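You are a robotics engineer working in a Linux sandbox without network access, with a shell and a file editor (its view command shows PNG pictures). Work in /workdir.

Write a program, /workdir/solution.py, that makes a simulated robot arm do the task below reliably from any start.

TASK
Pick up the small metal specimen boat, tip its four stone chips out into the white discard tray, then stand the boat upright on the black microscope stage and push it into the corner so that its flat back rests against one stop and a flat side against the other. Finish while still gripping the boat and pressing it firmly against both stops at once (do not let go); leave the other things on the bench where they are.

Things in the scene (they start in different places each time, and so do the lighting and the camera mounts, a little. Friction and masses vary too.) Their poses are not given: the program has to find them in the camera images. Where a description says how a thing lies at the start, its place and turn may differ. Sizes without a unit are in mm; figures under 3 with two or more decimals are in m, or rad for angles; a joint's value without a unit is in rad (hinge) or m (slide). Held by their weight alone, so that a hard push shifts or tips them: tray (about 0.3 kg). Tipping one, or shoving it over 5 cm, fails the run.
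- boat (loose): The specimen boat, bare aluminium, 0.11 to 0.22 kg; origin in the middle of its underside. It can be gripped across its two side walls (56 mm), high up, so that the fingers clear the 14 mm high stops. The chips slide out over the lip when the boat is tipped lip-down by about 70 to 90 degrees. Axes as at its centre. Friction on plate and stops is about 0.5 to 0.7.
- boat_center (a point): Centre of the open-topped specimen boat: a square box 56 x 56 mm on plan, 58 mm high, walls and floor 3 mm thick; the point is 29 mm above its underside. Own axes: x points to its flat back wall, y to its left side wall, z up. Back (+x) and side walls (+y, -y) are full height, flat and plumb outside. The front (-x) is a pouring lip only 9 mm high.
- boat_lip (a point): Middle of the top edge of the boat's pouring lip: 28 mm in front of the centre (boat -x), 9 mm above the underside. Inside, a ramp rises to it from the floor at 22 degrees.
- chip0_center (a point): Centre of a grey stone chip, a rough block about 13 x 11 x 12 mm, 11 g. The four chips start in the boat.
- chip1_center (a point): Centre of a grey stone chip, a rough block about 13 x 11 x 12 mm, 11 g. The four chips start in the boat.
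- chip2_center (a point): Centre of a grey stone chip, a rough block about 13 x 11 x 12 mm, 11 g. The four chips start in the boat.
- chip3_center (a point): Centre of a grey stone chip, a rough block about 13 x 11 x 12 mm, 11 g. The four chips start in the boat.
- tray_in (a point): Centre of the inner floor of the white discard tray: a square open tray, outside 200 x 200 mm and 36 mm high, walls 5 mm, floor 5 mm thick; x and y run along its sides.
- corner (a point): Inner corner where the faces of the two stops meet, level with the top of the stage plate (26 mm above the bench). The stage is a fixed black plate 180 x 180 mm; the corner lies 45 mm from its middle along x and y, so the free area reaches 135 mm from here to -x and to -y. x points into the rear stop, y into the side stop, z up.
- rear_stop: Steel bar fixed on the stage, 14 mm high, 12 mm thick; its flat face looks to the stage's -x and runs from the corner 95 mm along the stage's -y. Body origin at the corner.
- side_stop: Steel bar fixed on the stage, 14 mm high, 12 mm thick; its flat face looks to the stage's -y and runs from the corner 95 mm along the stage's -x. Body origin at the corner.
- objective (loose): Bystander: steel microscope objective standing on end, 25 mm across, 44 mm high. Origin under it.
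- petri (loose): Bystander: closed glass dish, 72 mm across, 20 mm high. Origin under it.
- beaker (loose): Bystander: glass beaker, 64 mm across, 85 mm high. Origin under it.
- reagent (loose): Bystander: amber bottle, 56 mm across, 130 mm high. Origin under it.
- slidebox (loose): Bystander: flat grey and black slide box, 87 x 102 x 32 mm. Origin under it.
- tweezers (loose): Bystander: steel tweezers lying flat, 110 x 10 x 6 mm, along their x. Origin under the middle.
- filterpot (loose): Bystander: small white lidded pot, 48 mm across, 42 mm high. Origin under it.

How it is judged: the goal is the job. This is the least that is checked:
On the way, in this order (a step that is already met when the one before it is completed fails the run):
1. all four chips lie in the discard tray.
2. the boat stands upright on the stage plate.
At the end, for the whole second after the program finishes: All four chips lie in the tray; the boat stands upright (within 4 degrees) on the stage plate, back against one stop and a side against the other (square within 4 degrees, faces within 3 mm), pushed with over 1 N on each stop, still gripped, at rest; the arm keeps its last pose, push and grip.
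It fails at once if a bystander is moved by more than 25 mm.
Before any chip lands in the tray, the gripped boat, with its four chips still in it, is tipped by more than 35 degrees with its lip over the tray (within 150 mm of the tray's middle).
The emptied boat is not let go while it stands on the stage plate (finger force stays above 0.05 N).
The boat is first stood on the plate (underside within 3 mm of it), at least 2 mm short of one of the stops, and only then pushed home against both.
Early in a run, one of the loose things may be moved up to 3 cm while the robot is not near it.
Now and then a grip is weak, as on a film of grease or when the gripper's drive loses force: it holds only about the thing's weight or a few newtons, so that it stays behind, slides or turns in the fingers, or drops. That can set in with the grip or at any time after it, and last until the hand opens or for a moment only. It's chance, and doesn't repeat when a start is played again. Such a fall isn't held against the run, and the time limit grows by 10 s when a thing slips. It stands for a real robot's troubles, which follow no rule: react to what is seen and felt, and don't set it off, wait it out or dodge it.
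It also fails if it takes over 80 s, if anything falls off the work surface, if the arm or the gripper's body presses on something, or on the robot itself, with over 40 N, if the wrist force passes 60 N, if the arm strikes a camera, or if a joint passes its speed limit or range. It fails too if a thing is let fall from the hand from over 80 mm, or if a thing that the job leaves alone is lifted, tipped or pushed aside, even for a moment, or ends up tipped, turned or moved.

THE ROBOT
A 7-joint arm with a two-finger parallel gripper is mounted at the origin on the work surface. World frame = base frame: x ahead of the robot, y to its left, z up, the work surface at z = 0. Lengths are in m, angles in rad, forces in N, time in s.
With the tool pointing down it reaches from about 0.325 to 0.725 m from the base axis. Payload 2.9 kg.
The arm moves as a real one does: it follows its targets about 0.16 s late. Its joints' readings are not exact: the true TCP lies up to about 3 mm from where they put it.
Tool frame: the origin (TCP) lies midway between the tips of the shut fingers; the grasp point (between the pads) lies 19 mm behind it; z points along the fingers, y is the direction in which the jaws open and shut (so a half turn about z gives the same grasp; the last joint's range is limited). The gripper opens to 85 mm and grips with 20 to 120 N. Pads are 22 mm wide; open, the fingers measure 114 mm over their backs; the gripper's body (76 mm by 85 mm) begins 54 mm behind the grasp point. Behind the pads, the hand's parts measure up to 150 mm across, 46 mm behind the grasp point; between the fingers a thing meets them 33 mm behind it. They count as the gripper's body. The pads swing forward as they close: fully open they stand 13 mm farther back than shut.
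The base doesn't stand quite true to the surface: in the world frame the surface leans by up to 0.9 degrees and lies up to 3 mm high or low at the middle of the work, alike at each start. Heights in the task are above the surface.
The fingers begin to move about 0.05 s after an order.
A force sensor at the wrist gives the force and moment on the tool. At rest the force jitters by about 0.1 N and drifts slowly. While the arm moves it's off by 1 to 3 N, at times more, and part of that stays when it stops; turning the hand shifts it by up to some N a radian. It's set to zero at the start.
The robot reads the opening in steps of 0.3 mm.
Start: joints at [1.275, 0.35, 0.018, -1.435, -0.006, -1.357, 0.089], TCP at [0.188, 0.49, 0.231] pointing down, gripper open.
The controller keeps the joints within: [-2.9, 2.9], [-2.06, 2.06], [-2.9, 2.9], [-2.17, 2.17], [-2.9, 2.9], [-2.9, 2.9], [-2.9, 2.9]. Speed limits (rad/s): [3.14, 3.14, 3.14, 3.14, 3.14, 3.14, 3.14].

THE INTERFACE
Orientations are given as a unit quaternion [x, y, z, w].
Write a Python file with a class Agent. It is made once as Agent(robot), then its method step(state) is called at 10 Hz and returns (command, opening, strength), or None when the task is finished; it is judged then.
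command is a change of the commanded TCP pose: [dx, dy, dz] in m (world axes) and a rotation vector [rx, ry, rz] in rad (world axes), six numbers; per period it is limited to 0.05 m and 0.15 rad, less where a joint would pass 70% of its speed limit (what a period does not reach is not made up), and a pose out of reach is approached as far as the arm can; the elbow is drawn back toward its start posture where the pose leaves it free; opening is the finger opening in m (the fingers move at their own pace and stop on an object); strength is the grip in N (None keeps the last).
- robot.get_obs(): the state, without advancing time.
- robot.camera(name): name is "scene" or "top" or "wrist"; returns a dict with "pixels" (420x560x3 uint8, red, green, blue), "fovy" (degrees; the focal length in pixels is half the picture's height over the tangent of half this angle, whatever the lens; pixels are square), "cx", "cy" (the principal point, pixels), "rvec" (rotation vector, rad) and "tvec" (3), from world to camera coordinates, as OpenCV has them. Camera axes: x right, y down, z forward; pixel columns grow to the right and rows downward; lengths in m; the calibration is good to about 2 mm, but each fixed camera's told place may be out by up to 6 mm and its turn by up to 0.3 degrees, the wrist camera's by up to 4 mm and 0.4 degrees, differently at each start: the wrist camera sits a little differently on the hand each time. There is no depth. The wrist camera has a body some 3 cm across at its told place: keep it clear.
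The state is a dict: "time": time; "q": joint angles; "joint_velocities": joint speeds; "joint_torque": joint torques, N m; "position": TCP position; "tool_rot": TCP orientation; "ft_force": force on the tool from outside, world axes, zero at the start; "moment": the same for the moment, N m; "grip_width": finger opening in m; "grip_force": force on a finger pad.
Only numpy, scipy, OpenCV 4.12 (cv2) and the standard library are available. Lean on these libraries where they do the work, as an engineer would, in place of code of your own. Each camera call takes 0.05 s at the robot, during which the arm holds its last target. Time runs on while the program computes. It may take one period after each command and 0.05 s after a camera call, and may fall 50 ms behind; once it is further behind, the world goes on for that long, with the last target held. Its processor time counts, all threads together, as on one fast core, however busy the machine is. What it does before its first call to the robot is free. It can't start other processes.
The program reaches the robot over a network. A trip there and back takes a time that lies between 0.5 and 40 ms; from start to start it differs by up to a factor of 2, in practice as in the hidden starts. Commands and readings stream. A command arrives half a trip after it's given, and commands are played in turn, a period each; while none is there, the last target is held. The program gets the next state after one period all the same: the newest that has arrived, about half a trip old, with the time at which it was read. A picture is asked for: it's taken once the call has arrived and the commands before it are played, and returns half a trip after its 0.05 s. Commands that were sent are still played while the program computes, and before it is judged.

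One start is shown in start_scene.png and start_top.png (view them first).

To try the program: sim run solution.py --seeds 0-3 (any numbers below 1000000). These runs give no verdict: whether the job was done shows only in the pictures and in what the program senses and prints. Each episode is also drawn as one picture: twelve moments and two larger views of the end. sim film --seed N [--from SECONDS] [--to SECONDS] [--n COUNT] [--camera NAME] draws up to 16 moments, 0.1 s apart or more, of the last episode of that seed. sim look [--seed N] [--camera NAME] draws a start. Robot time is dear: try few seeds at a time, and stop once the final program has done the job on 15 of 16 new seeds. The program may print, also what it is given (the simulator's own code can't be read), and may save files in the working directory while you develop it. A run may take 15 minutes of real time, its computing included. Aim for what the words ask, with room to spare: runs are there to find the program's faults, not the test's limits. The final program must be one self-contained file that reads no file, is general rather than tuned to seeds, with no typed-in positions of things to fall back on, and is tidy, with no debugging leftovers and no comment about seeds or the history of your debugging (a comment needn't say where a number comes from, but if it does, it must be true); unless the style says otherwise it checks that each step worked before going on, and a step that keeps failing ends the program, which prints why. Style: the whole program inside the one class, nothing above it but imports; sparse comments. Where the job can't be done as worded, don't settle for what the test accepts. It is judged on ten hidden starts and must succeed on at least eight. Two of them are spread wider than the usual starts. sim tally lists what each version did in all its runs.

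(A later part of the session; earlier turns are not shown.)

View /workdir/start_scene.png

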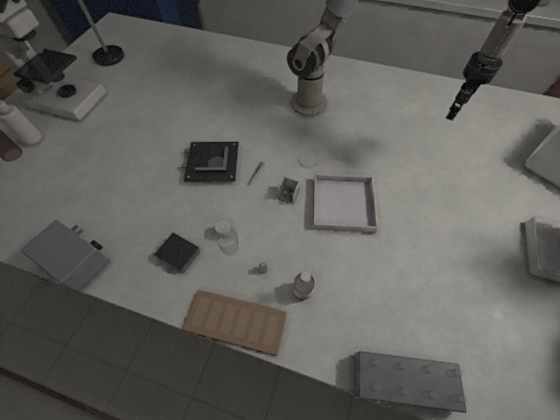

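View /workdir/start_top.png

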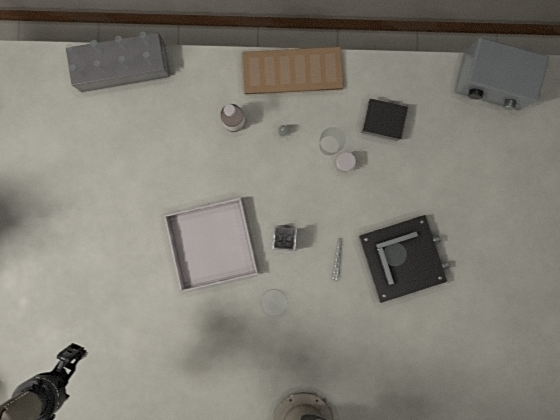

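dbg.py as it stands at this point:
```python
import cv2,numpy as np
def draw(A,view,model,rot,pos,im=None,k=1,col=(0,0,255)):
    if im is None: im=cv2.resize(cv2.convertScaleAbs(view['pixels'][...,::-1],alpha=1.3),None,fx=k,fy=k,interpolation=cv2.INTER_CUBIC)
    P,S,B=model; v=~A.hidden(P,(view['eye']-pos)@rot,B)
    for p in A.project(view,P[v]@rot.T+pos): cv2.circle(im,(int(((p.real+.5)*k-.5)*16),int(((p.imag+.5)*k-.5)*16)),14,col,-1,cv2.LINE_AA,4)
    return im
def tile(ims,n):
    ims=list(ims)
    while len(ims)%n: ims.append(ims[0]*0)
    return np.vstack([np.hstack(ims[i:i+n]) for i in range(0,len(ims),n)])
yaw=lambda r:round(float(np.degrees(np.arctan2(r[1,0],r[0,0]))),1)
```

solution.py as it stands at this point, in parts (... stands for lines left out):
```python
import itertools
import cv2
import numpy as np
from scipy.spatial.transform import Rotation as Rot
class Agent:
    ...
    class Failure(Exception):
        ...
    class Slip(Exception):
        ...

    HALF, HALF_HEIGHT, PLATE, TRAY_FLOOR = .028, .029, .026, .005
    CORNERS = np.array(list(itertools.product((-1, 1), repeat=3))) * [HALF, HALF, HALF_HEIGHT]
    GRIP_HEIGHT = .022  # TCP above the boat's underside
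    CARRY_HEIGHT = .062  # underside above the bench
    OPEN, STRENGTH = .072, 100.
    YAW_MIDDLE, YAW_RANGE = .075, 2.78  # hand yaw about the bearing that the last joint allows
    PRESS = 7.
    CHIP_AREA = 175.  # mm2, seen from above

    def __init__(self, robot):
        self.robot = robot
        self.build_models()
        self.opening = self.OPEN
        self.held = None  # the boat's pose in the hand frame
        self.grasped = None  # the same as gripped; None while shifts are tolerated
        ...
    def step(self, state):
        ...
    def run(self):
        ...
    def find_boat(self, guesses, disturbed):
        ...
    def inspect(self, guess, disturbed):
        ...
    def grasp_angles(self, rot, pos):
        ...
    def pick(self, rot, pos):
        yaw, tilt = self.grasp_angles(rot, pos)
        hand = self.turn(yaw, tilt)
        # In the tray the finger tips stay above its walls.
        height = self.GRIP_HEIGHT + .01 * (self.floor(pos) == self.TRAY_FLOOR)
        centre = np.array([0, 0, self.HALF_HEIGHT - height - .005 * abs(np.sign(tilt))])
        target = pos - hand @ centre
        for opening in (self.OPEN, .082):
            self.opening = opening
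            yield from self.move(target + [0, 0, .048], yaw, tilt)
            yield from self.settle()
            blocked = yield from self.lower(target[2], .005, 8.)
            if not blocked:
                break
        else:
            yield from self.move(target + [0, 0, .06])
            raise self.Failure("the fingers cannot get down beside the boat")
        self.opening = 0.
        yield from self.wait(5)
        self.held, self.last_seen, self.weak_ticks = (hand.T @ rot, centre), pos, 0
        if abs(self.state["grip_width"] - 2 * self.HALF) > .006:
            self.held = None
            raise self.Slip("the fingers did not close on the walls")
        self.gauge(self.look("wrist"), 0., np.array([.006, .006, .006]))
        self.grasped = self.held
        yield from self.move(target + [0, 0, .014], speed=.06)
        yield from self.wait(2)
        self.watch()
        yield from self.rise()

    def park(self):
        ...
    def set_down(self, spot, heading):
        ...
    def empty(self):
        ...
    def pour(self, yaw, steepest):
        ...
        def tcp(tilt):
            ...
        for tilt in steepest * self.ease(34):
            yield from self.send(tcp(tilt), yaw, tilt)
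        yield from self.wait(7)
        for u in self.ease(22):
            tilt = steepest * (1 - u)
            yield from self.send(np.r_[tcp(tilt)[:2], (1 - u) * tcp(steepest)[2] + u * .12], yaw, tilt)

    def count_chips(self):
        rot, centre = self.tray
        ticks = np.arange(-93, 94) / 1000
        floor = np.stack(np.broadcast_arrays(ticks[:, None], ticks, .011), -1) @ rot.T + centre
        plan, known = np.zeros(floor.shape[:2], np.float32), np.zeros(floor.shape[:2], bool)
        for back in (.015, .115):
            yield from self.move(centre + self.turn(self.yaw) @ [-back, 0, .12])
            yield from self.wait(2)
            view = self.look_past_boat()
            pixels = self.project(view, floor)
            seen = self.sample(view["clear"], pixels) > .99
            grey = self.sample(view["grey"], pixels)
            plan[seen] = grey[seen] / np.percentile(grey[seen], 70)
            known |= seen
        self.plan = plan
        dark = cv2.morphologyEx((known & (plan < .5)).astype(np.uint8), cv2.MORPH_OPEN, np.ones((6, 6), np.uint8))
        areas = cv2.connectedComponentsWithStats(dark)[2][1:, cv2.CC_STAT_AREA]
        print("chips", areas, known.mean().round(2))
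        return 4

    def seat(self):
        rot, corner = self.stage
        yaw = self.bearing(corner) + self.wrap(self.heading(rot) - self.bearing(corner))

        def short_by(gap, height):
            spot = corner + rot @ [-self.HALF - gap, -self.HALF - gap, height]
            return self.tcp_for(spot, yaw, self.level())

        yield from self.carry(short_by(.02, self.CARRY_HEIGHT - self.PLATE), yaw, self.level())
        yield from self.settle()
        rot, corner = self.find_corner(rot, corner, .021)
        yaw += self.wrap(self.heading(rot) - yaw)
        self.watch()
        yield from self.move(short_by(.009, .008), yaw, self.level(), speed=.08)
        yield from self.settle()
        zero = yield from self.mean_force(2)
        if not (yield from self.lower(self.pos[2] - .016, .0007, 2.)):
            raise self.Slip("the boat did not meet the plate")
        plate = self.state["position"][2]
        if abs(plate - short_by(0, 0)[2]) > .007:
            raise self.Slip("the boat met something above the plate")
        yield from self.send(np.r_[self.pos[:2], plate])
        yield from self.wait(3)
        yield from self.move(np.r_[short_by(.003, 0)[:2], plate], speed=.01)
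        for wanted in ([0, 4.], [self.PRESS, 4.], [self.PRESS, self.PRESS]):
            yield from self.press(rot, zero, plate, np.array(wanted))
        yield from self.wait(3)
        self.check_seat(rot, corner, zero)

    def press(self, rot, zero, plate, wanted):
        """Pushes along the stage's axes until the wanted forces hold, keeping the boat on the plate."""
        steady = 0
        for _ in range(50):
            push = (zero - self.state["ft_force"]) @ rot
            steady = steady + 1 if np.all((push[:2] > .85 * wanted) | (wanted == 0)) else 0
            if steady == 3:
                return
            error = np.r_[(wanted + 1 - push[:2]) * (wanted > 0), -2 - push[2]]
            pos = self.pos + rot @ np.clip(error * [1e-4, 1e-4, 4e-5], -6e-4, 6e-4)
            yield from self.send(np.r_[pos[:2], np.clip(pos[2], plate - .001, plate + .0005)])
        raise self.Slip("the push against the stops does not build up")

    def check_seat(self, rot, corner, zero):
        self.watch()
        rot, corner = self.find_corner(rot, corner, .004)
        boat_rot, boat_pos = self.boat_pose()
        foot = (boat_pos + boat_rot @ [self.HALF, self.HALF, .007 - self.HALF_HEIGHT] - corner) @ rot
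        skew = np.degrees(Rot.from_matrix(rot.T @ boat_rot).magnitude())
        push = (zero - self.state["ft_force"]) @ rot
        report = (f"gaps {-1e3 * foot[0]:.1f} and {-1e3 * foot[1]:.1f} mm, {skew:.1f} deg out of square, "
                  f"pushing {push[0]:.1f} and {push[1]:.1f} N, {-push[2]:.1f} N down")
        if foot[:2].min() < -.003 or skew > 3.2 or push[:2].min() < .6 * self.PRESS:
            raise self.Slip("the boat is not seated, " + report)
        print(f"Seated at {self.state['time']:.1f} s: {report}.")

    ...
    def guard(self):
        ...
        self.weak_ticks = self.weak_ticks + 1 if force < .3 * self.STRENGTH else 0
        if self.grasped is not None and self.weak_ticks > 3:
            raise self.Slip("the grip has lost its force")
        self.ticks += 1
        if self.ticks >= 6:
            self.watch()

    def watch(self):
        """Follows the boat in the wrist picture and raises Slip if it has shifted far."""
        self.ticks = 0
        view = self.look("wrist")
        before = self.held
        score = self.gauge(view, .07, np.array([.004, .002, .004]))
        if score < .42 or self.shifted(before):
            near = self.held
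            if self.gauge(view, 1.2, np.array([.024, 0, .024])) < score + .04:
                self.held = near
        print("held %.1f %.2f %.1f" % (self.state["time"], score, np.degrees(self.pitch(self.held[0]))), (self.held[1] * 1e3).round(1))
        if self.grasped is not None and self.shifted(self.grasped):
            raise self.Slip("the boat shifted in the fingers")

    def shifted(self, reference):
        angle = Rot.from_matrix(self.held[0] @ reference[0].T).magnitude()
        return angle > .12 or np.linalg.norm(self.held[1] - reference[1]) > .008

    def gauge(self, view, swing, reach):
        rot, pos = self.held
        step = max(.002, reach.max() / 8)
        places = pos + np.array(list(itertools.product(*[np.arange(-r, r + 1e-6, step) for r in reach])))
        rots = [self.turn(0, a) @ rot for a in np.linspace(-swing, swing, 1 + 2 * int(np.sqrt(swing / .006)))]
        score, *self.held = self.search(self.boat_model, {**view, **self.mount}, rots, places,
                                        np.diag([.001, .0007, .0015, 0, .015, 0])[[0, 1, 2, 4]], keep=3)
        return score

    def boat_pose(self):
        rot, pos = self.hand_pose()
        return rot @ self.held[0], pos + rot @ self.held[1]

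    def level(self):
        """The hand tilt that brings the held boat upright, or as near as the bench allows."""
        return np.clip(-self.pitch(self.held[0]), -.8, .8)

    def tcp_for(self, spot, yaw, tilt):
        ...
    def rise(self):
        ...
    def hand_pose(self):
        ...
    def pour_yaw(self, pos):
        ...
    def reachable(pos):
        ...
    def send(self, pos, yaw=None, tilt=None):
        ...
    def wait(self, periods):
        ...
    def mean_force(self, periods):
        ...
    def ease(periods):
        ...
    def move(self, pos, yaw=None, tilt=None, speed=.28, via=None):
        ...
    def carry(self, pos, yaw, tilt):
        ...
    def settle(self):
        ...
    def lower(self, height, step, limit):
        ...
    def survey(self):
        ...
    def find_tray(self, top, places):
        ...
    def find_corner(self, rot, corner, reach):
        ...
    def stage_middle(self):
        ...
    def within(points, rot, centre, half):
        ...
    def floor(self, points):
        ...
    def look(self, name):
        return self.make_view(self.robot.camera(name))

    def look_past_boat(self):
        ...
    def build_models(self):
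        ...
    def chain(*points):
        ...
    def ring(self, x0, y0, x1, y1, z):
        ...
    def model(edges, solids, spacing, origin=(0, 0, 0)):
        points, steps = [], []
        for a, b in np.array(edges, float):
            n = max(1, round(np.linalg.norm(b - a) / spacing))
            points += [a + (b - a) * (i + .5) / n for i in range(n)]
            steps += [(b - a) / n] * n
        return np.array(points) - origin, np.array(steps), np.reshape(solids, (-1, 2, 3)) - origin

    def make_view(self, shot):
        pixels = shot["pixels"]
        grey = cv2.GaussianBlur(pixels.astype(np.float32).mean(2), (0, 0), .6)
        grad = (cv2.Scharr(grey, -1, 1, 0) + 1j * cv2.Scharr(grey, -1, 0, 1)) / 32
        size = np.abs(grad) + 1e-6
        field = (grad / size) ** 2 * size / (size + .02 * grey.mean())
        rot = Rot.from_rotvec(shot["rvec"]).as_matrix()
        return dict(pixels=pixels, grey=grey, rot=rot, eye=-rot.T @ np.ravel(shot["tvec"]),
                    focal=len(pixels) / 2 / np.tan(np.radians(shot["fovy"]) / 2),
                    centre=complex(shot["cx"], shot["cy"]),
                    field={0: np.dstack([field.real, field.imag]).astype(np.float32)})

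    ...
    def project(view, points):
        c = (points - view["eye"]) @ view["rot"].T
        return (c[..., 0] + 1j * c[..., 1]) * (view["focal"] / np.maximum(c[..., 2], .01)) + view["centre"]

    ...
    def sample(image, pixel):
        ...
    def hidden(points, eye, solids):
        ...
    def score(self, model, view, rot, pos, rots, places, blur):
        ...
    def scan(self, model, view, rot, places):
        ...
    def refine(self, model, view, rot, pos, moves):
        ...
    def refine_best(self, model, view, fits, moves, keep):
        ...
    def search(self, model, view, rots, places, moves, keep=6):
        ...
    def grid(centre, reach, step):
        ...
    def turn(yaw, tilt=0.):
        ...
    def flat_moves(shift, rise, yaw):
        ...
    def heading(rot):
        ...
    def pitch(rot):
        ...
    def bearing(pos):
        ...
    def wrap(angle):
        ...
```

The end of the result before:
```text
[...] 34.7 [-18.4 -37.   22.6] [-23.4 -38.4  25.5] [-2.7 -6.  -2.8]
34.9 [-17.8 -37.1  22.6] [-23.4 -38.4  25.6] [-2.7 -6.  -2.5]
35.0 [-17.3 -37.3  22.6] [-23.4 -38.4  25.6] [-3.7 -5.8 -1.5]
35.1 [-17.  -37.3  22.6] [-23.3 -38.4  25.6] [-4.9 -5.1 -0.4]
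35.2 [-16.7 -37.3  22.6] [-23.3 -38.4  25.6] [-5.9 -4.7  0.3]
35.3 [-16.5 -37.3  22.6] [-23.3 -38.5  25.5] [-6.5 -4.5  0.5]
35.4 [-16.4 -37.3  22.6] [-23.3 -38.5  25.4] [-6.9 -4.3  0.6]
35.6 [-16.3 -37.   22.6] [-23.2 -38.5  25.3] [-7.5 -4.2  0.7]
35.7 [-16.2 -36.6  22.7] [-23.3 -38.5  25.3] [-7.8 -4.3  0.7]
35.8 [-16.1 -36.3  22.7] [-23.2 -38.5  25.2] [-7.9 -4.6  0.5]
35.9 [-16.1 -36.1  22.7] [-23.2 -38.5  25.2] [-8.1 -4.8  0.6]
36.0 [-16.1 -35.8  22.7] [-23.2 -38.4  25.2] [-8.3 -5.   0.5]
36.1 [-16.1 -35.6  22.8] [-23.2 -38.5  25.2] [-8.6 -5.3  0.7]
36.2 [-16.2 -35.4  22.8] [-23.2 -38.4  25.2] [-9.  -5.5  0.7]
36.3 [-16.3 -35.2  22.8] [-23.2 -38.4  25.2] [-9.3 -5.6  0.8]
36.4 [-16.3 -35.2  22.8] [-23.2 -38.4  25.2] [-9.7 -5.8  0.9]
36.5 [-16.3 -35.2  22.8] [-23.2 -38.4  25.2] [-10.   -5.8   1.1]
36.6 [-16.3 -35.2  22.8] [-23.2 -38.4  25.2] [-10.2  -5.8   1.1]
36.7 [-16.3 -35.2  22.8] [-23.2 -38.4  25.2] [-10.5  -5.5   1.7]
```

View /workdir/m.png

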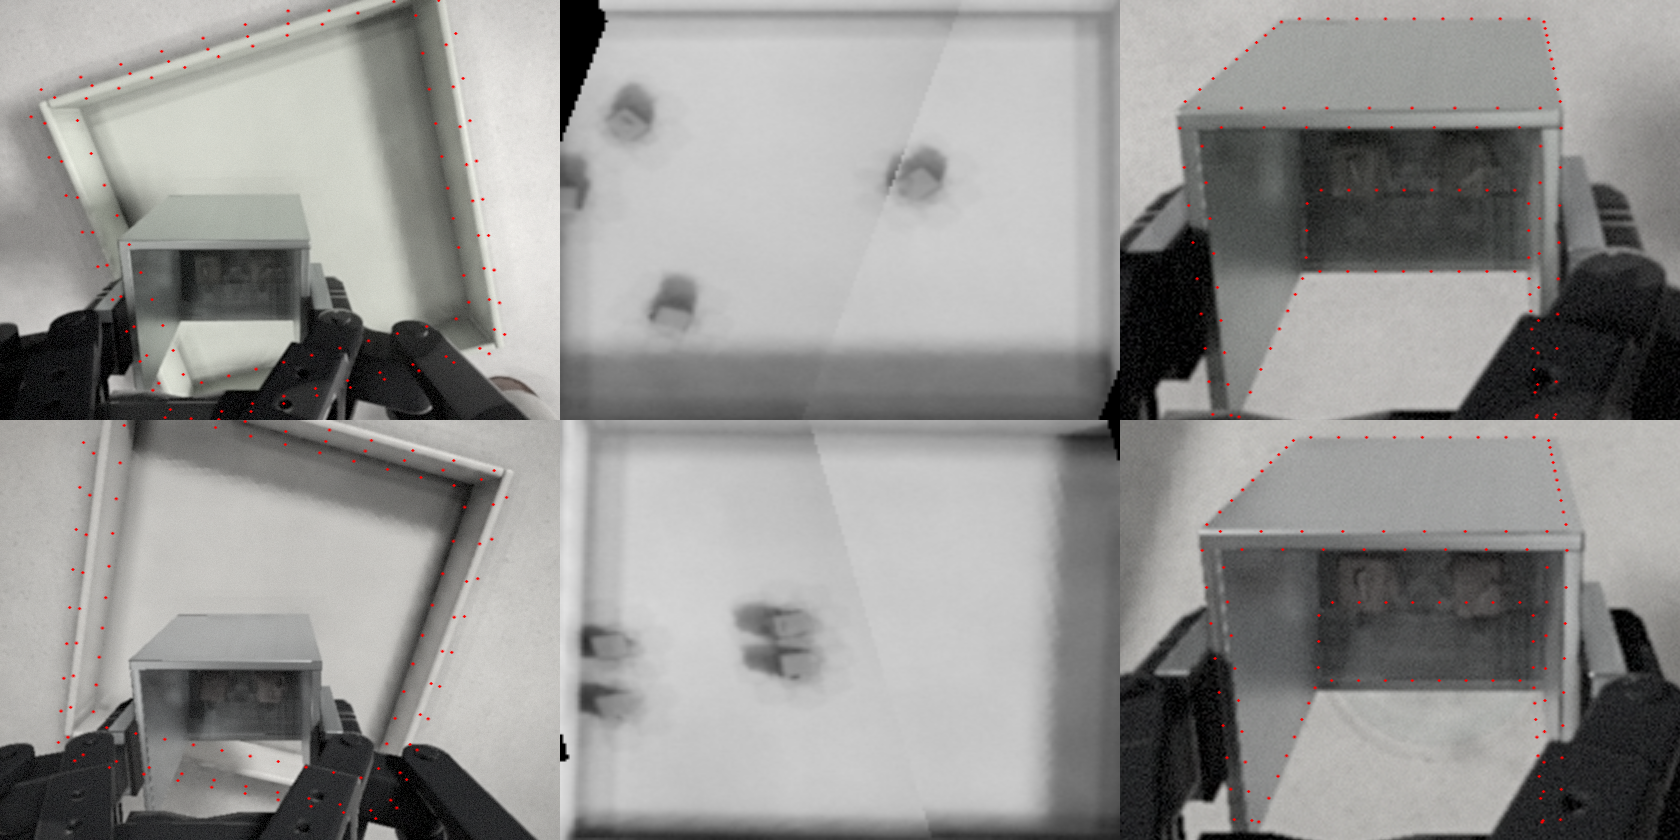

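```bash
cd /workdir; cat > t6.py <<'E'
from solution import *; from dbg import *; import pickle,sys
np.set_printoptions(precision=1,suppress=True,linewidth=190)
A=Agent(None);out=[]
D=pickle.load(open('d/r_491_182.pkl','rb'))
M=np.diag([.0005,.0003,.0007,0,.01,0])[[0,1,2,4]]
for p in [p for p in D['P'] if p['held'] is not None][:24:2]:
    v={**A.make_view(p['shot']),**D['mount']}
    print(round(p['t'],1),*['%.2f %s'%(f[0],f[2]*1e3) for f in (A.refine(A.boat_model,v,np.eye(3),np.array(q)/1e3,M) for q in ([.5,-.9,6.4],[-1.4,1.5,0]))])
for k,t in (('521_249',15.5),('491_182',14.8)):
    D=pickle.load(open('d/r_%s.pkl'%k,'rb'));A.mount=D['mount'];print(D['tray'][1]*1e3)
    for p in [p for p in D['P'] if abs(p['t']-t)<.7 or 21.5<p['t']<24.6]:
        A.held=p['held'];A.look=lambda n:A.make_view(p['shot']);v=A.look_past_boat()
        s,r,c=A.search(A.tray_model,v,[A.turn(a)@D['tray'][0] for a in(-.03,0,.03)],A.grid(D['tray'][1],.03,.002),A.flat_moves(.002,.002,.02))
        print(round(p['t'],1),round(s,2),(c-D['tray'][1])*1e3);out.append(draw(A,v,A.tray_model,r,c))
    v=A.make_view(D['P'][1]['shot']);out.append(draw(A,v,A.tray_model,*D['tray']))
cv2.imwrite('m.png',tile(out,4))
E
OMP_NUM_THREADS=1 python3 t6.py
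```

View /workdir/m.png

```text
9.3 0.48 [ 0.7 -0.7  6.5] 0.51 [-0.9  1.1  0.3]
9.9 0.49 [ 0.3 -0.6  6.1] 0.52 [-1.4  1.7 -1.3]
11.3 0.56 [ 0.6 -0.6  7.3] 0.53 [-1.2  1.2 -0.1]
12.7 0.55 [ 0.6 -0.8  6.4] 0.50 [-2.   1.2  1.2]
14.0 0.45 [ 0.5 -0.7  5.9] 0.47 [-1.3  1.6  0. ]
14.6 0.48 [ 0.8 -0.9  6.4] 0.48 [-1.1  1.3  0.5]
16.0 0.53 [ 0.5 -0.8  6.1] 0.50 [-1.8  1.3  0.6]
17.4 0.48 [ 0.3 -0.6  5.3] 0.45 [-2.1  1.5  0.5]
18.7 0.49 [-0.2 -0.4  5.1] 0.54 [-1.7  1.4  0.3]
20.0 0.45 [-0.3 -0.2  4.4] 0.52 [-1.9  1.6 -0.2]
21.4 0.50 [ 0.5 -0.7  5.6] 0.47 [-1.9  1.4  0.7]
22.4 0.49 [ 0.7 -0.9  6.3] 0.44 [-1.1  1.6 -0.5]
[593.4 360.4   0. ]
15.3 0.29 [ 0.3  0.3 -0.6]
15.5 0.31 [ 0.2  0.  -0.9]
16.0 0.32 [ 3.9 -6.4 -7.1]
22.0 0.06 [  7.9  -3.1 -10. ]
22.6 0.34 [ 1.4  2.3 -6.3]
23.2 0.35 [ 4.1 -5.8 -6.9]
23.4 0.33 [ 4.1 -5.6 -7.2]
24.0 0.22 [ 3.6  2.9 -3.4]
24.0 0.22 [ 3.2  2.3 -3.4]
[420.8 265.4   0. ]
14.6 0.28 [-2.2  6.1 -4.4]
14.6 0.28 [-2.3  5.9 -4.1]
15.4 0.32 [ 0.9  3.1 -8.2]
22.0 0.39 [-2.1  6.1 -3.2]
22.4 0.32 [-0.6  1.6 -2.8]
22.8 0.29 [  1.8 -30.2  -9.2]
23.2 0.29 [ 2.5  7.4 -7.8]
23.5 0.29 [-1.4  6.6 -8.3]
24.1 0.18 [ 4.   7.1 -8.1]
```

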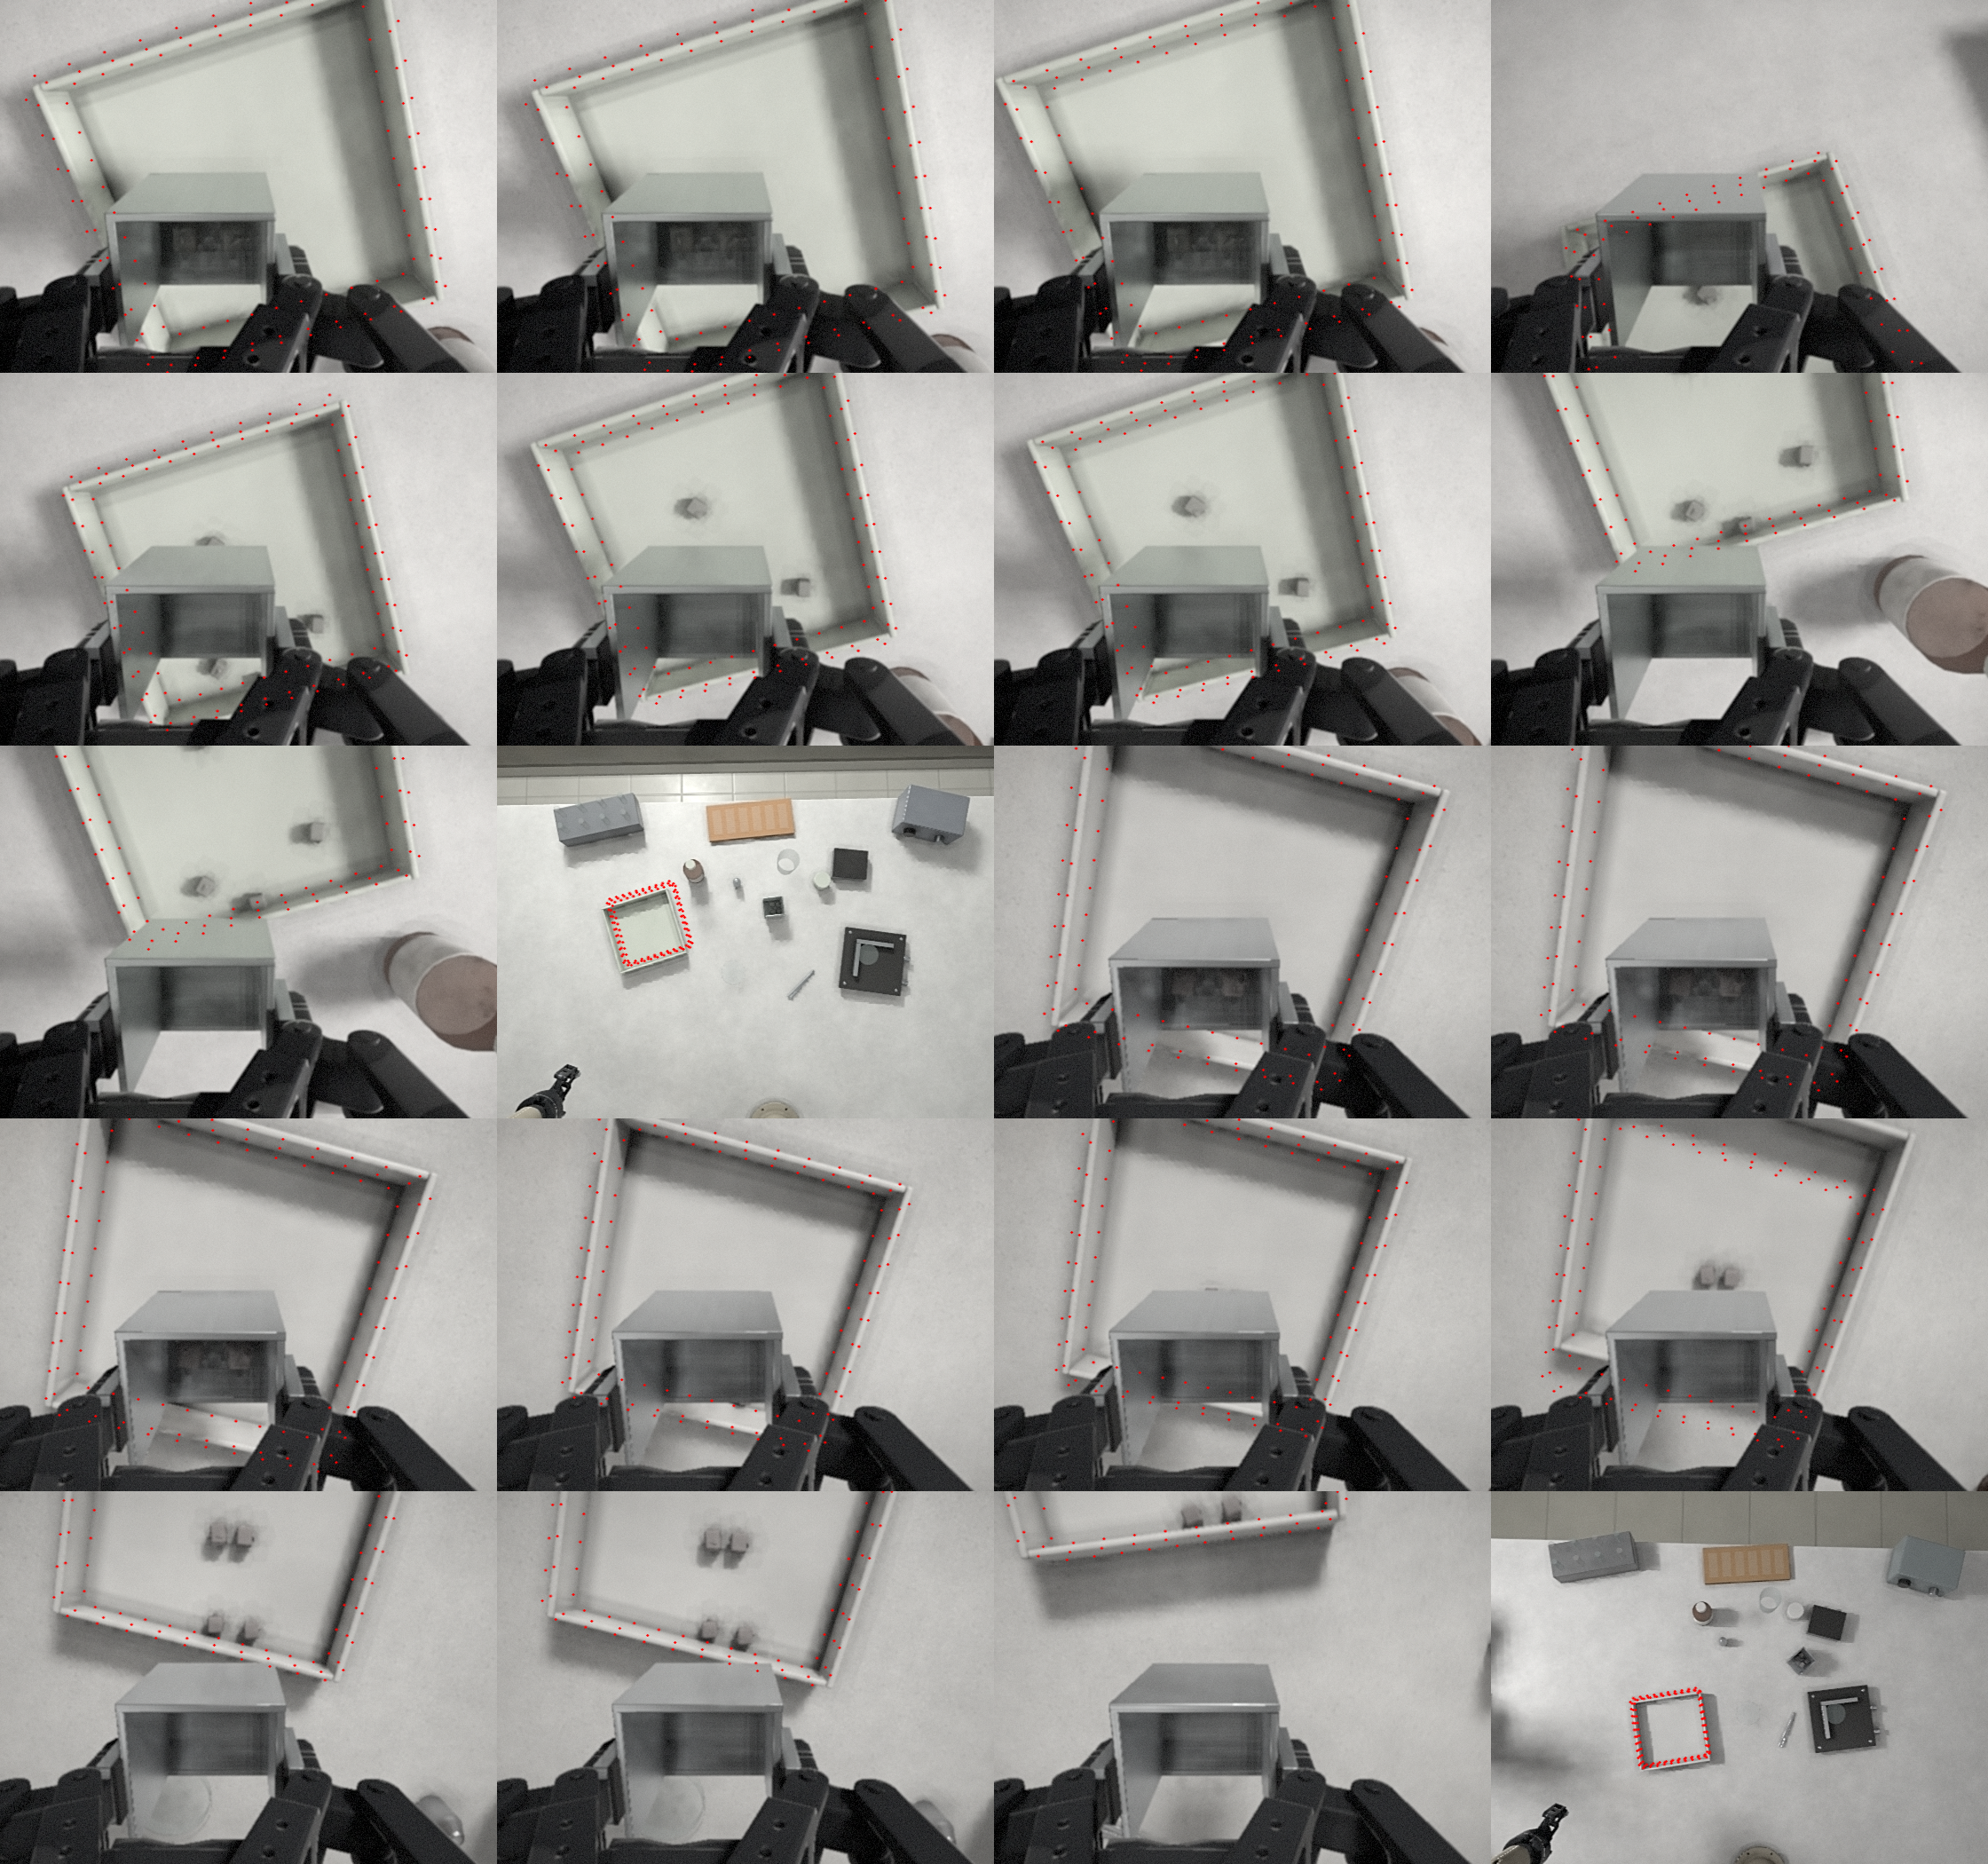

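```bash
cd /workdir; cat > t7.py <<'E'
from solution import *; from dbg import *; import pickle,sys,glob
np.set_printoptions(precision=1,suppress=True,linewidth=190)
class B(Agent):
    k=0
    def project(s,view,points):
        c = (points - view["eye"]) @ view["rot"].T
        u=(c[..., 0] + 1j * c[..., 1])/np.maximum(c[..., 2], .01)
        return u*(1+s.k*np.minimum(abs(u)**2,1))*view['focal']+view['centre']
A=B(None);K=[.04,0,-.04,-.08,-.12,-.16]
for f in sorted(glob.glob('d/p_*')):
    log,pics,(ps,pt,pb)=pickle.load(open(f,'rb')); v=A.make_view(pics[-1][2]);A.k=0
    s,r,p=A.search(A.stage_model,v,[A.turn(a) for a in np.radians(np.arange(-40,40,4))],A.grid([*(ps+.045),.026],.05,.005),A.flat_moves(.003,.003,.03))
    o=[]
    for A.k in K:
        f=(0,r,p)
        for i in range(3): f=A.refine(A.stage_model,v,f[1],f[2],np.diag([.001,.001,.002,.005,.005,.005]))
        o.append('%.3f %.1f'%(f[0],f[2][2]*1e3))
    print(*o,sep=' | ')
for k,t in (('521_249',15.5),('521_249',23.2),('491_182',14.6),('491_182',23.2),('491_182',22.0)):
    D=pickle.load(open('d/r_%s.pkl'%k,'rb'));A.mount=D['mount'];p=min(D['P'],key=lambda p:abs(p['t']-t));o=[]
    for A.k in K:
        A.held=p['held'];A.look=lambda n:A.make_view(p['shot']);v=A.look_past_boat()
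        f=max((A.search(A.tray_model,v,[A.turn(a)@D['tray'][0] for a in(-.03,0,.03)],A.grid(D['tray'][1]+[0,0,z],.016,.002),A.flat_moves(.001,.002,.01)) for z in (0,-.005,-.01,-.015)),key=lambda f:f[0])
        o.append('%.3f %.1f'%(f[0],f[2][2]*1e3))
    print(*o,sep=' | ')
E
OMP_NUM_THREADS=1 python3 t7.py
```

```text
0.868 22.5 | 0.877 24.4 | 0.877 26.8 | 0.874 29.6 | 0.861 32.4 | 0.840 34.7
0.863 17.3 | 0.872 19.9 | 0.874 22.3 | 0.870 25.3 | 0.850 27.6 | 0.817 29.0
0.863 18.8 | 0.869 21.0 | 0.873 23.2 | 0.872 25.5 | 0.866 28.2 | 0.848 30.1
0.841 20.9 | 0.847 23.6 | 0.848 26.2 | 0.844 29.1 | 0.831 32.5 | 0.805 35.5
0.302 -8.4 | 0.319 -21.7 | 0.323 -19.2 | 0.320 -16.9 | 0.312 -14.8 | 0.300 7.2
0.349 -9.1 | 0.347 -6.5 | 0.353 -21.8 | 0.354 -19.2 | 0.350 -23.0 | 0.329 -14.3
0.292 -9.9 | 0.293 -8.6 | 0.312 -20.3 | 0.311 -16.4 | 0.301 -13.4 | 0.297 -13.5
0.290 -16.4 | 0.297 -13.2 | 0.310 -19.7 | 0.309 -16.4 | 0.303 -12.6 | 0.306 -16.6
0.393 -16.3 | 0.410 -8.6 | 0.415 -6.3 | 0.403 -16.5 | 0.405 -19.9 | 0.389 -14.9
```

```bash
cd /workdir; cat > t8.py <<'E'
exec(open('t7.py').read().split("A=B(None)")[0]);A=B(None);A.k=-.04;out=[]
def rect(v,rot,c,z):
    t=np.arange(-120,120.1,.5)/1000
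    P=np.stack(np.broadcast_arrays(t[:,None],t,z),-1)@rot.T+c
    im=cv2.convertScaleAbs(A.sample(v['pixels'],A.project(v,P)),alpha=1.3)[...,::-1].copy()
    cv2.rectangle(im,(40,40),(440,440),(0,0,255),1);return im
for k,t in (('521_249',23.2),('491_182',23.2),('491_182',22.0)):
    D=pickle.load(open('d/r_%s.pkl'%k,'rb'));p=min(D['P'],key=lambda p:abs(p['t']-t))
    out.append(rect(A.make_view(p['shot']),*D['tray'],.036));print(A.make_view(p['shot'])['eye'],p['hand'][1]*1e3)
A.k=0
for k in ('521_249','491_182','469_227'):
    D=pickle.load(open('d/r_%s.pkl'%k,'rb'));out.append(rect(A.make_view(D['P'][1]['shot']),*D['tray'],.036))
cv2.imwrite('m.png',tile(out,3))
E
OMP_NUM_THREADS=1 python3 t8.py
```

View /workdir/m.png

```text
[0.6 0.4 0.3] [594.6 345.7 119.5]
[0.5 0.2 0.3] [463.6 160.  120.6]
[0.4 0.3 0.3] [420.9 262.3 121.1]
```

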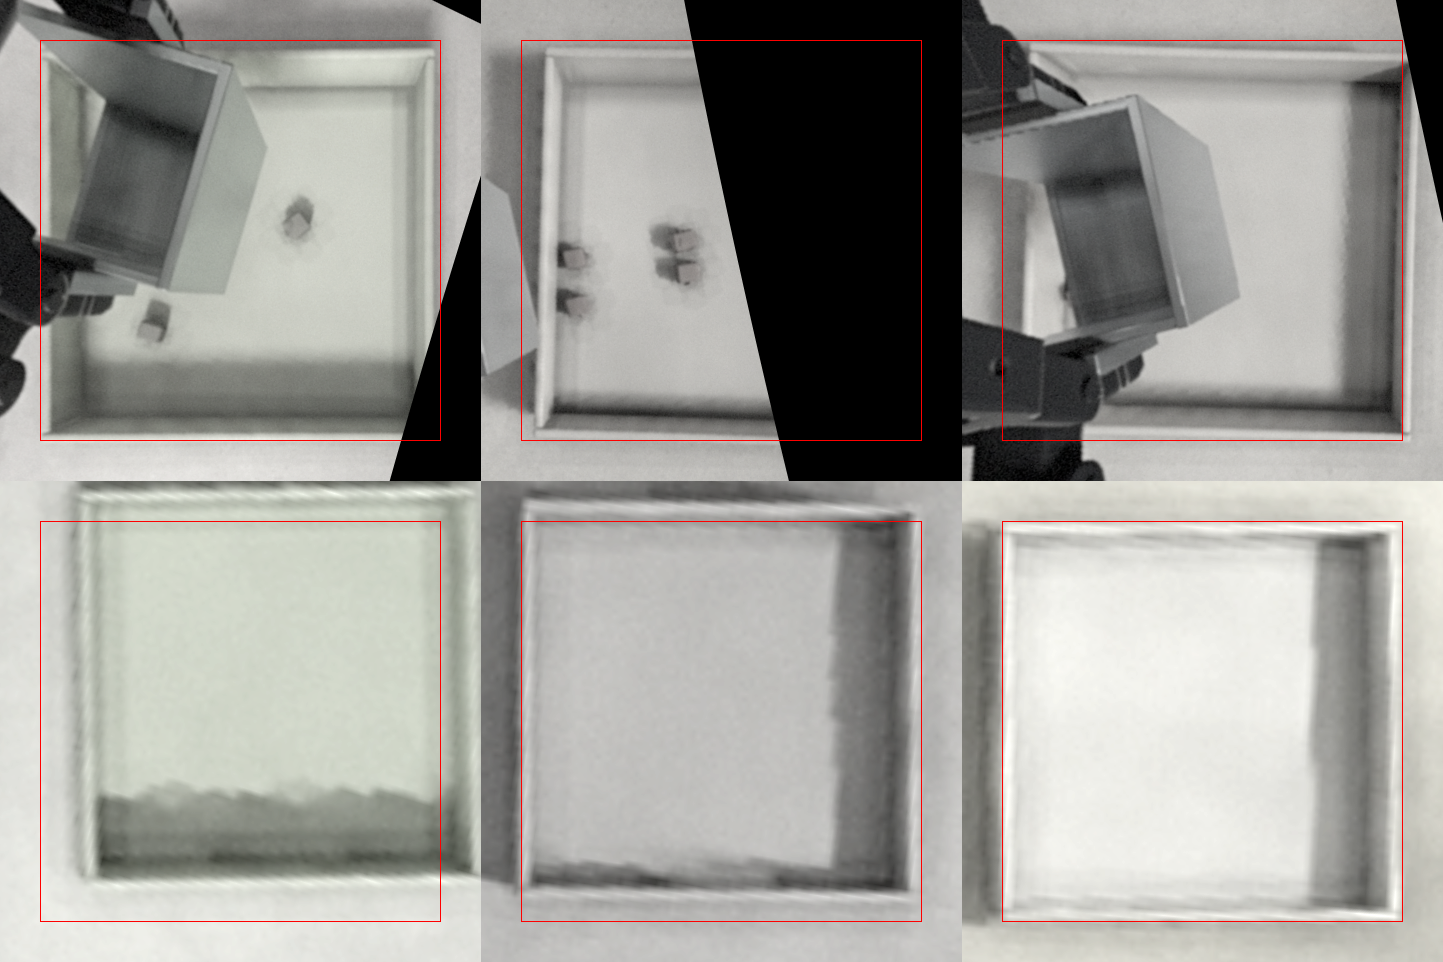

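```bash
cd /workdir; cat > ed.py <<'E'
import sys
def sub(a,b,f='solution.py'):
    s=open(f).read(); assert s.count(a)==1,(s.count(a),a); open(f,'w').write(s.replace(a,b))
def span(a,z,b,f='solution.py'):
    s=open(f).read(); i=s.index(a); j=s.index(z,i); open(f,'w').write(s[:i]+b+s[j:])
E
python3 - <<'E'
from ed import *
sub('''        return (c[..., 0] + 1j * c[..., 1]) * (view["focal"] / np.maximum(c[..., 2], .01)) + view["centre"]''',
'''        ray = (c[..., 0] + 1j * c[..., 1]) / np.maximum(c[..., 2], .01)
        if view["barrel"]:
            ray *= 1 - view["barrel"] * np.minimum(ray.real ** 2 + ray.imag ** 2, 1)
        return ray * view["focal"] + view["centre"]''')
sub('def make_view(self, shot):','def make_view(self, shot, barrel=.04):')
sub('centre=complex(shot["cx"], shot["cy"]),','centre=complex(shot["cx"], shot["cy"]), barrel=barrel,')
sub('self.make_view(self.robot.camera(name))','self.make_view(self.robot.camera(name), self.BARREL * (name == "wrist"))')
sub('    PRESS = 7.\n    CHIP_AREA = 175.  # mm2, seen from above','    PRESS = 7.\n    CHIP_AREA = 260.  # mm2, with its shadow\n    BARREL = .04  # radial distortion of the wrist lens')
sub('''        self.gauge(self.look("wrist"), 0., np.array([.006, .006, .006]))
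        self.grasped = self.held
''','''        self.grasped = self.held = self.gauge(self.look("wrist"), 0., [.002, .006, 0])[1:]
''')
span('    def watch(self):','    def boat_pose','''    def watch(self):
        """Follows the boat in the wrist picture and raises Slip if it has shifted far."""
        self.ticks = 0
        view = self.look("wrist")
        fit = self.gauge(view, 0., [0, 0, 0])
        for swing, reach in ((.1, .006), (1.2, .028)):
            other = self.gauge(view, swing, [reach, 0, reach])
            if other[0] > fit[0] + .06:
                fit = other
            if fit[0] > .43 and self.shift(view, fit[1:], self.held) < 8:
                break
        self.held = fit[1:]
        print("held %.1f %.2f %.1f" % (self.state["time"], fit[0], np.degrees(self.pitch(self.held[0]))), (self.held[1] * 1e3).round(1), self.grasped and self.shift(view, self.held, self.grasped).round(1))
        if self.grasped is not None and self.shift(view, self.held, self.grasped) > 13:
            raise self.Slip("the boat shifted in the fingers")

    def shift(self, view, first, second):
        """How far two poses in the hand lie apart in the wrist picture, in pixels."""
        a, b = (self.project({**view, **self.mount}, self.CORNERS @ rot.T + pos) for rot, pos in (first, second))
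        return np.sqrt(np.mean(np.abs(a - b) ** 2))

    def gauge(self, view, swing, reach):
        rot, pos = self.held
        step = max(.002, max(reach) / 8)
        places = pos + np.array(list(itertools.product(*[np.arange(-r, r + 1e-6, step) for r in reach])))
        rots = [self.turn(0, a) @ rot for a in np.linspace(-swing, swing, 1 + 2 * int(np.sqrt(swing / .006)))]
        moves = np.diag([.001, .0007 * (reach[1] > 0), .001, 0, .015, 0])[[0, 1, 2, 4]]
        return self.search(self.boat_model, {**view, **self.mount}, rots, places, moves, keep=3)

''')
span('    def count_chips(self):','    def seat','''    def count_chips(self):
        rot, centre = self.tray
        ticks = np.arange(-100, 101) / 1000
        floor = np.stack(np.broadcast_arrays(ticks[:, None], ticks, .008), -1) @ rot.T + centre
        plan = np.ones(floor.shape[:2], np.float32)
        for back in (.015, .11):
            yield from self.move(centre + self.turn(self.yaw) @ [-back, 0, .12])
            yield from self.wait(2)
            view = self.look_past_boat()
            pixels = self.project(view, floor)
            seen = self.sample(view["clear"], pixels) > .99
            grey = self.sample(view["grey"], pixels)
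            plan[seen] = grey[seen] / np.percentile(grey[seen], 70)
        self.plan = plan
        # Closing along either wall keeps the walls and their shadows in the background.
        line = np.ones((1, 61), np.uint8)
        background = np.minimum(*(cv2.morphologyEx(plan, cv2.MORPH_CLOSE, k) for k in (line, line.T)))
        dark = cv2.morphologyEx((plan < .82 * background).astype(np.uint8), cv2.MORPH_OPEN, np.ones((5, 5), np.uint8))
        areas = cv2.connectedComponentsWithStats(dark)[2][1:, cv2.CC_STAT_AREA]
        self.dark = dark
        print("chips", areas)
        return 4

''')
span('        plate = self.state["position"][2]','    def check_seat','''        plate = self.state["position"][2]
        if abs(plate - short_by(0, 0)[2]) > .008:
            raise self.Slip("the boat met something above the plate")
        yield from self.send(np.r_[self.pos[:2], plate - .0004])
        yield from self.wait(3)
        yield from self.move(np.r_[short_by(.002, 0)[:2], self.pos[2]], speed=.008)
        for wanted in (.6 * self.PRESS, self.PRESS):
            yield from self.press(rot, zero, plate, wanted)
        self.check_seat(rot, corner, zero)

    def press(self, rot, zero, plate, wanted):
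        """Pushes along both axes of the stage, keeping the boat down, until the wanted force holds."""
        steady = 0
        for _ in range(60):
            push = (zero - self.state["ft_force"]) @ rot
            lift = self.state["position"][2] - plate
            steady = steady + 1 if push[:2].min() > .88 * wanted and lift < .0006 else 0
            if steady == 4:
                return
            ahead = np.clip(1e-4 * (wanted + .5 - push[:2]), -5e-4, 5e-4)
            down = .3 * max(0, lift - .0002) + 4e-5 * (3 + push[2]) * (lift < .0004)
            yield from self.send(self.pos + rot @ [*ahead, -np.clip(down, -3e-4, 4e-4)])
        raise self.Slip("the push against the stops does not build up")

''')
sub('self.pos[2] - .016, .0007','self.pos[2] - .018, .0007')
E
sed -i 's/return s.make_view(c)/return s.make_view(c,.04*(name=="wrist"))/; s/plan=getattr(s,"plan",None)/plan=getattr(s,"plan",None),dark=getattr(s,"dark",None)/' wrap.txt
cat > go.sh <<'E'
cat solution.py ${2:-wrap.txt} > dev.py && sim run dev.py --seeds $1 > o.txt; cat o.txt >> all.txt
awk '/held /{n++; if($3<lo||!lo)lo=$3; if($NF+0>hi)hi=$NF+0; next} /settle/{k++; next} /log /{print "    watches",n,"min score",lo,"max shift",hi,"settles",k; n=lo=hi=k=0} {print}' o.txt | cut -c1-170
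E
sh go.sh 3-6
```

```text
seed 3: ran (55.04 s, 3.67 s of it while the program computed)
  peaks (forces smoothed over 0.04 s; joint_speed as a share of its limit): {'wrist_N': 14.01, 'joint_speed': 0.41}
  printed:
    first 0.68
    votes 3.9 0.68 0.11 [ 0.6034 -0.1009  0.0287] [164.   0.   0.]
    votes 6.2 0.63 0.33 [ 0.6029 -0.1015  0.0299] [164.   0.   0.]
    The boat needs another grip: setting it down.
    first 0.65
    votes 15.4 0.65 0.03 [ 0.6033 -0.1033  0.0228] [-130.    0.   90.]
    votes 18.2 0.59 0.0 [ 0.6036 -0.1013  0.0316] [140.   0.   0.]
    votes 23.2 0.59 0.08 [ 0.6023 -0.1003  0.0301] [140.   0.   0.]
    tray 0.23 [25. -2.  0.] -0.4
    chips [ 45 422 388 325 304 298  91]
    stage 0.58 [ 1.7  5.5 -3.4]
    stage 0.42 [-0.4 -0.6 -0.2]
    Seated at 53.6 s: gaps -0.1 and 0.3 mm, 0.8 deg out of square, pushing 7.6 and 6.9 N, 3.3 N down.
    watches 47 min score 0.40 max shift 3.1 settles 11
    log 494_292
seed 4: ran (64.49 s, 3.62 s of it while the program computed)
  peaks (forces smoothed over 0.04 s; joint_speed as a share of its limit): {'wrist_N': 23.03, 'joint_speed': 0.65}
  printed:
    first 0.64
    votes 3.9 0.66 0.13 [ 0.5018 -0.0234  0.0214] [110.   0.   0.]
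    votes 7.8 0.59 0.35 [ 0.5009 -0.0225  0.0236] [110.   0.   0.]
    tray 0.26 [ 26. -11.   0.] -0.3
    Slip at 17.4 s: the boat shifted in the fingers.
    first 0.67
    votes 29.8 0.72 0.0 [ 0.4968 -0.0204  0.0232] [-102.    0.    0.]
    votes 34.8 0.53 0.1 [ 0.4946 -0.0232  0.0262] [-102.    0.    0.]
    tray 0.23 [ 2. -1.  0.] 0.5
    chips [ 104 1132  300  221  123]
    stage 0.59 [ 4.5  2.1 -7.6]
    stage 0.42 [-0.3 -0.6 -0.1]
    Seated at 63.0 s: gaps -0.1 and 0.2 mm, 0.9 deg out of square, pushing 7.8 and 7.2 N, -1.3 N down.
    watches 65 min score 0.35 max shift 78.1 settles 8
    log 566_294
seed 5: ran (37.33 s, 1.92 s of it while the program computed)
  peaks (forces smoothed over 0.04 s; joint_speed as a share of its limit): {'wrist_N': 14.48, 'joint_speed': 0.47}
  printed:
    first 0.7
    votes 4.0 0.7 0.1 [0.6328 0.0622 0.025 ] [-54.   0.   0.]
    votes 7.3 0.61 0.33 [0.6299 0.0587 0.0252] [-55.   0.   0.]
    tray 0.28 [-27.  14.   0.] -0.7
    chips [ 396  348 1179]
    stage 0.58 [ 5.3  1.7 -6. ]
    stage 0.43 [-0.6 -0.6 -0.1]
    Seated at 35.8 s: gaps -0.1 and -0.1 mm, 0.7 deg out of square, pushing 9.6 and 6.7 N, 2.3 N down.
    watches 40 min score 0.42 max shift 2.1 settles 5
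    log 630_320
seed 6: ran (39.38 s, 1.68 s of it while the program computed)
  peaks (forces smoothed over 0.04 s; joint_speed as a share of its limit): {'wrist_N': 14.24, 'joint_speed': 0.42}
  printed:
    first 0.61
    votes 4.0 0.6 0.11 [0.5896 0.024  0.0292] [30.  0.  0.]
    votes 6.8 0.54 0.26 [0.5902 0.0234 0.0292] [30.  0.  0.]
    tray 0.24 [ 28. -11.   0.] 0.3
    chips [219  15  97 630 308 367 157]
    stage 0.57 [3.8 1.  2.8]
    stage 0.41 [-1.  -0.4  0.1]
    Seated at 37.9 s: gaps -0.8 and 0.1 mm, 0.2 deg out of square, pushing 7.0 and 6.7 N, 5.9 N down.
    watches 44 min score 0.49 max shift 8.1 settles 7
    log 504_266
seed 3 drawn, picture: /workdir/pics/film_15_3.png
seed 4 drawn, picture: /workdir/pics/film_15_4.png
seed 5 drawn, picture: /workdir/pics/film_15_5.png
seed 6 drawn, picture: /workdir/pics/film_15_6.png
4 run
```

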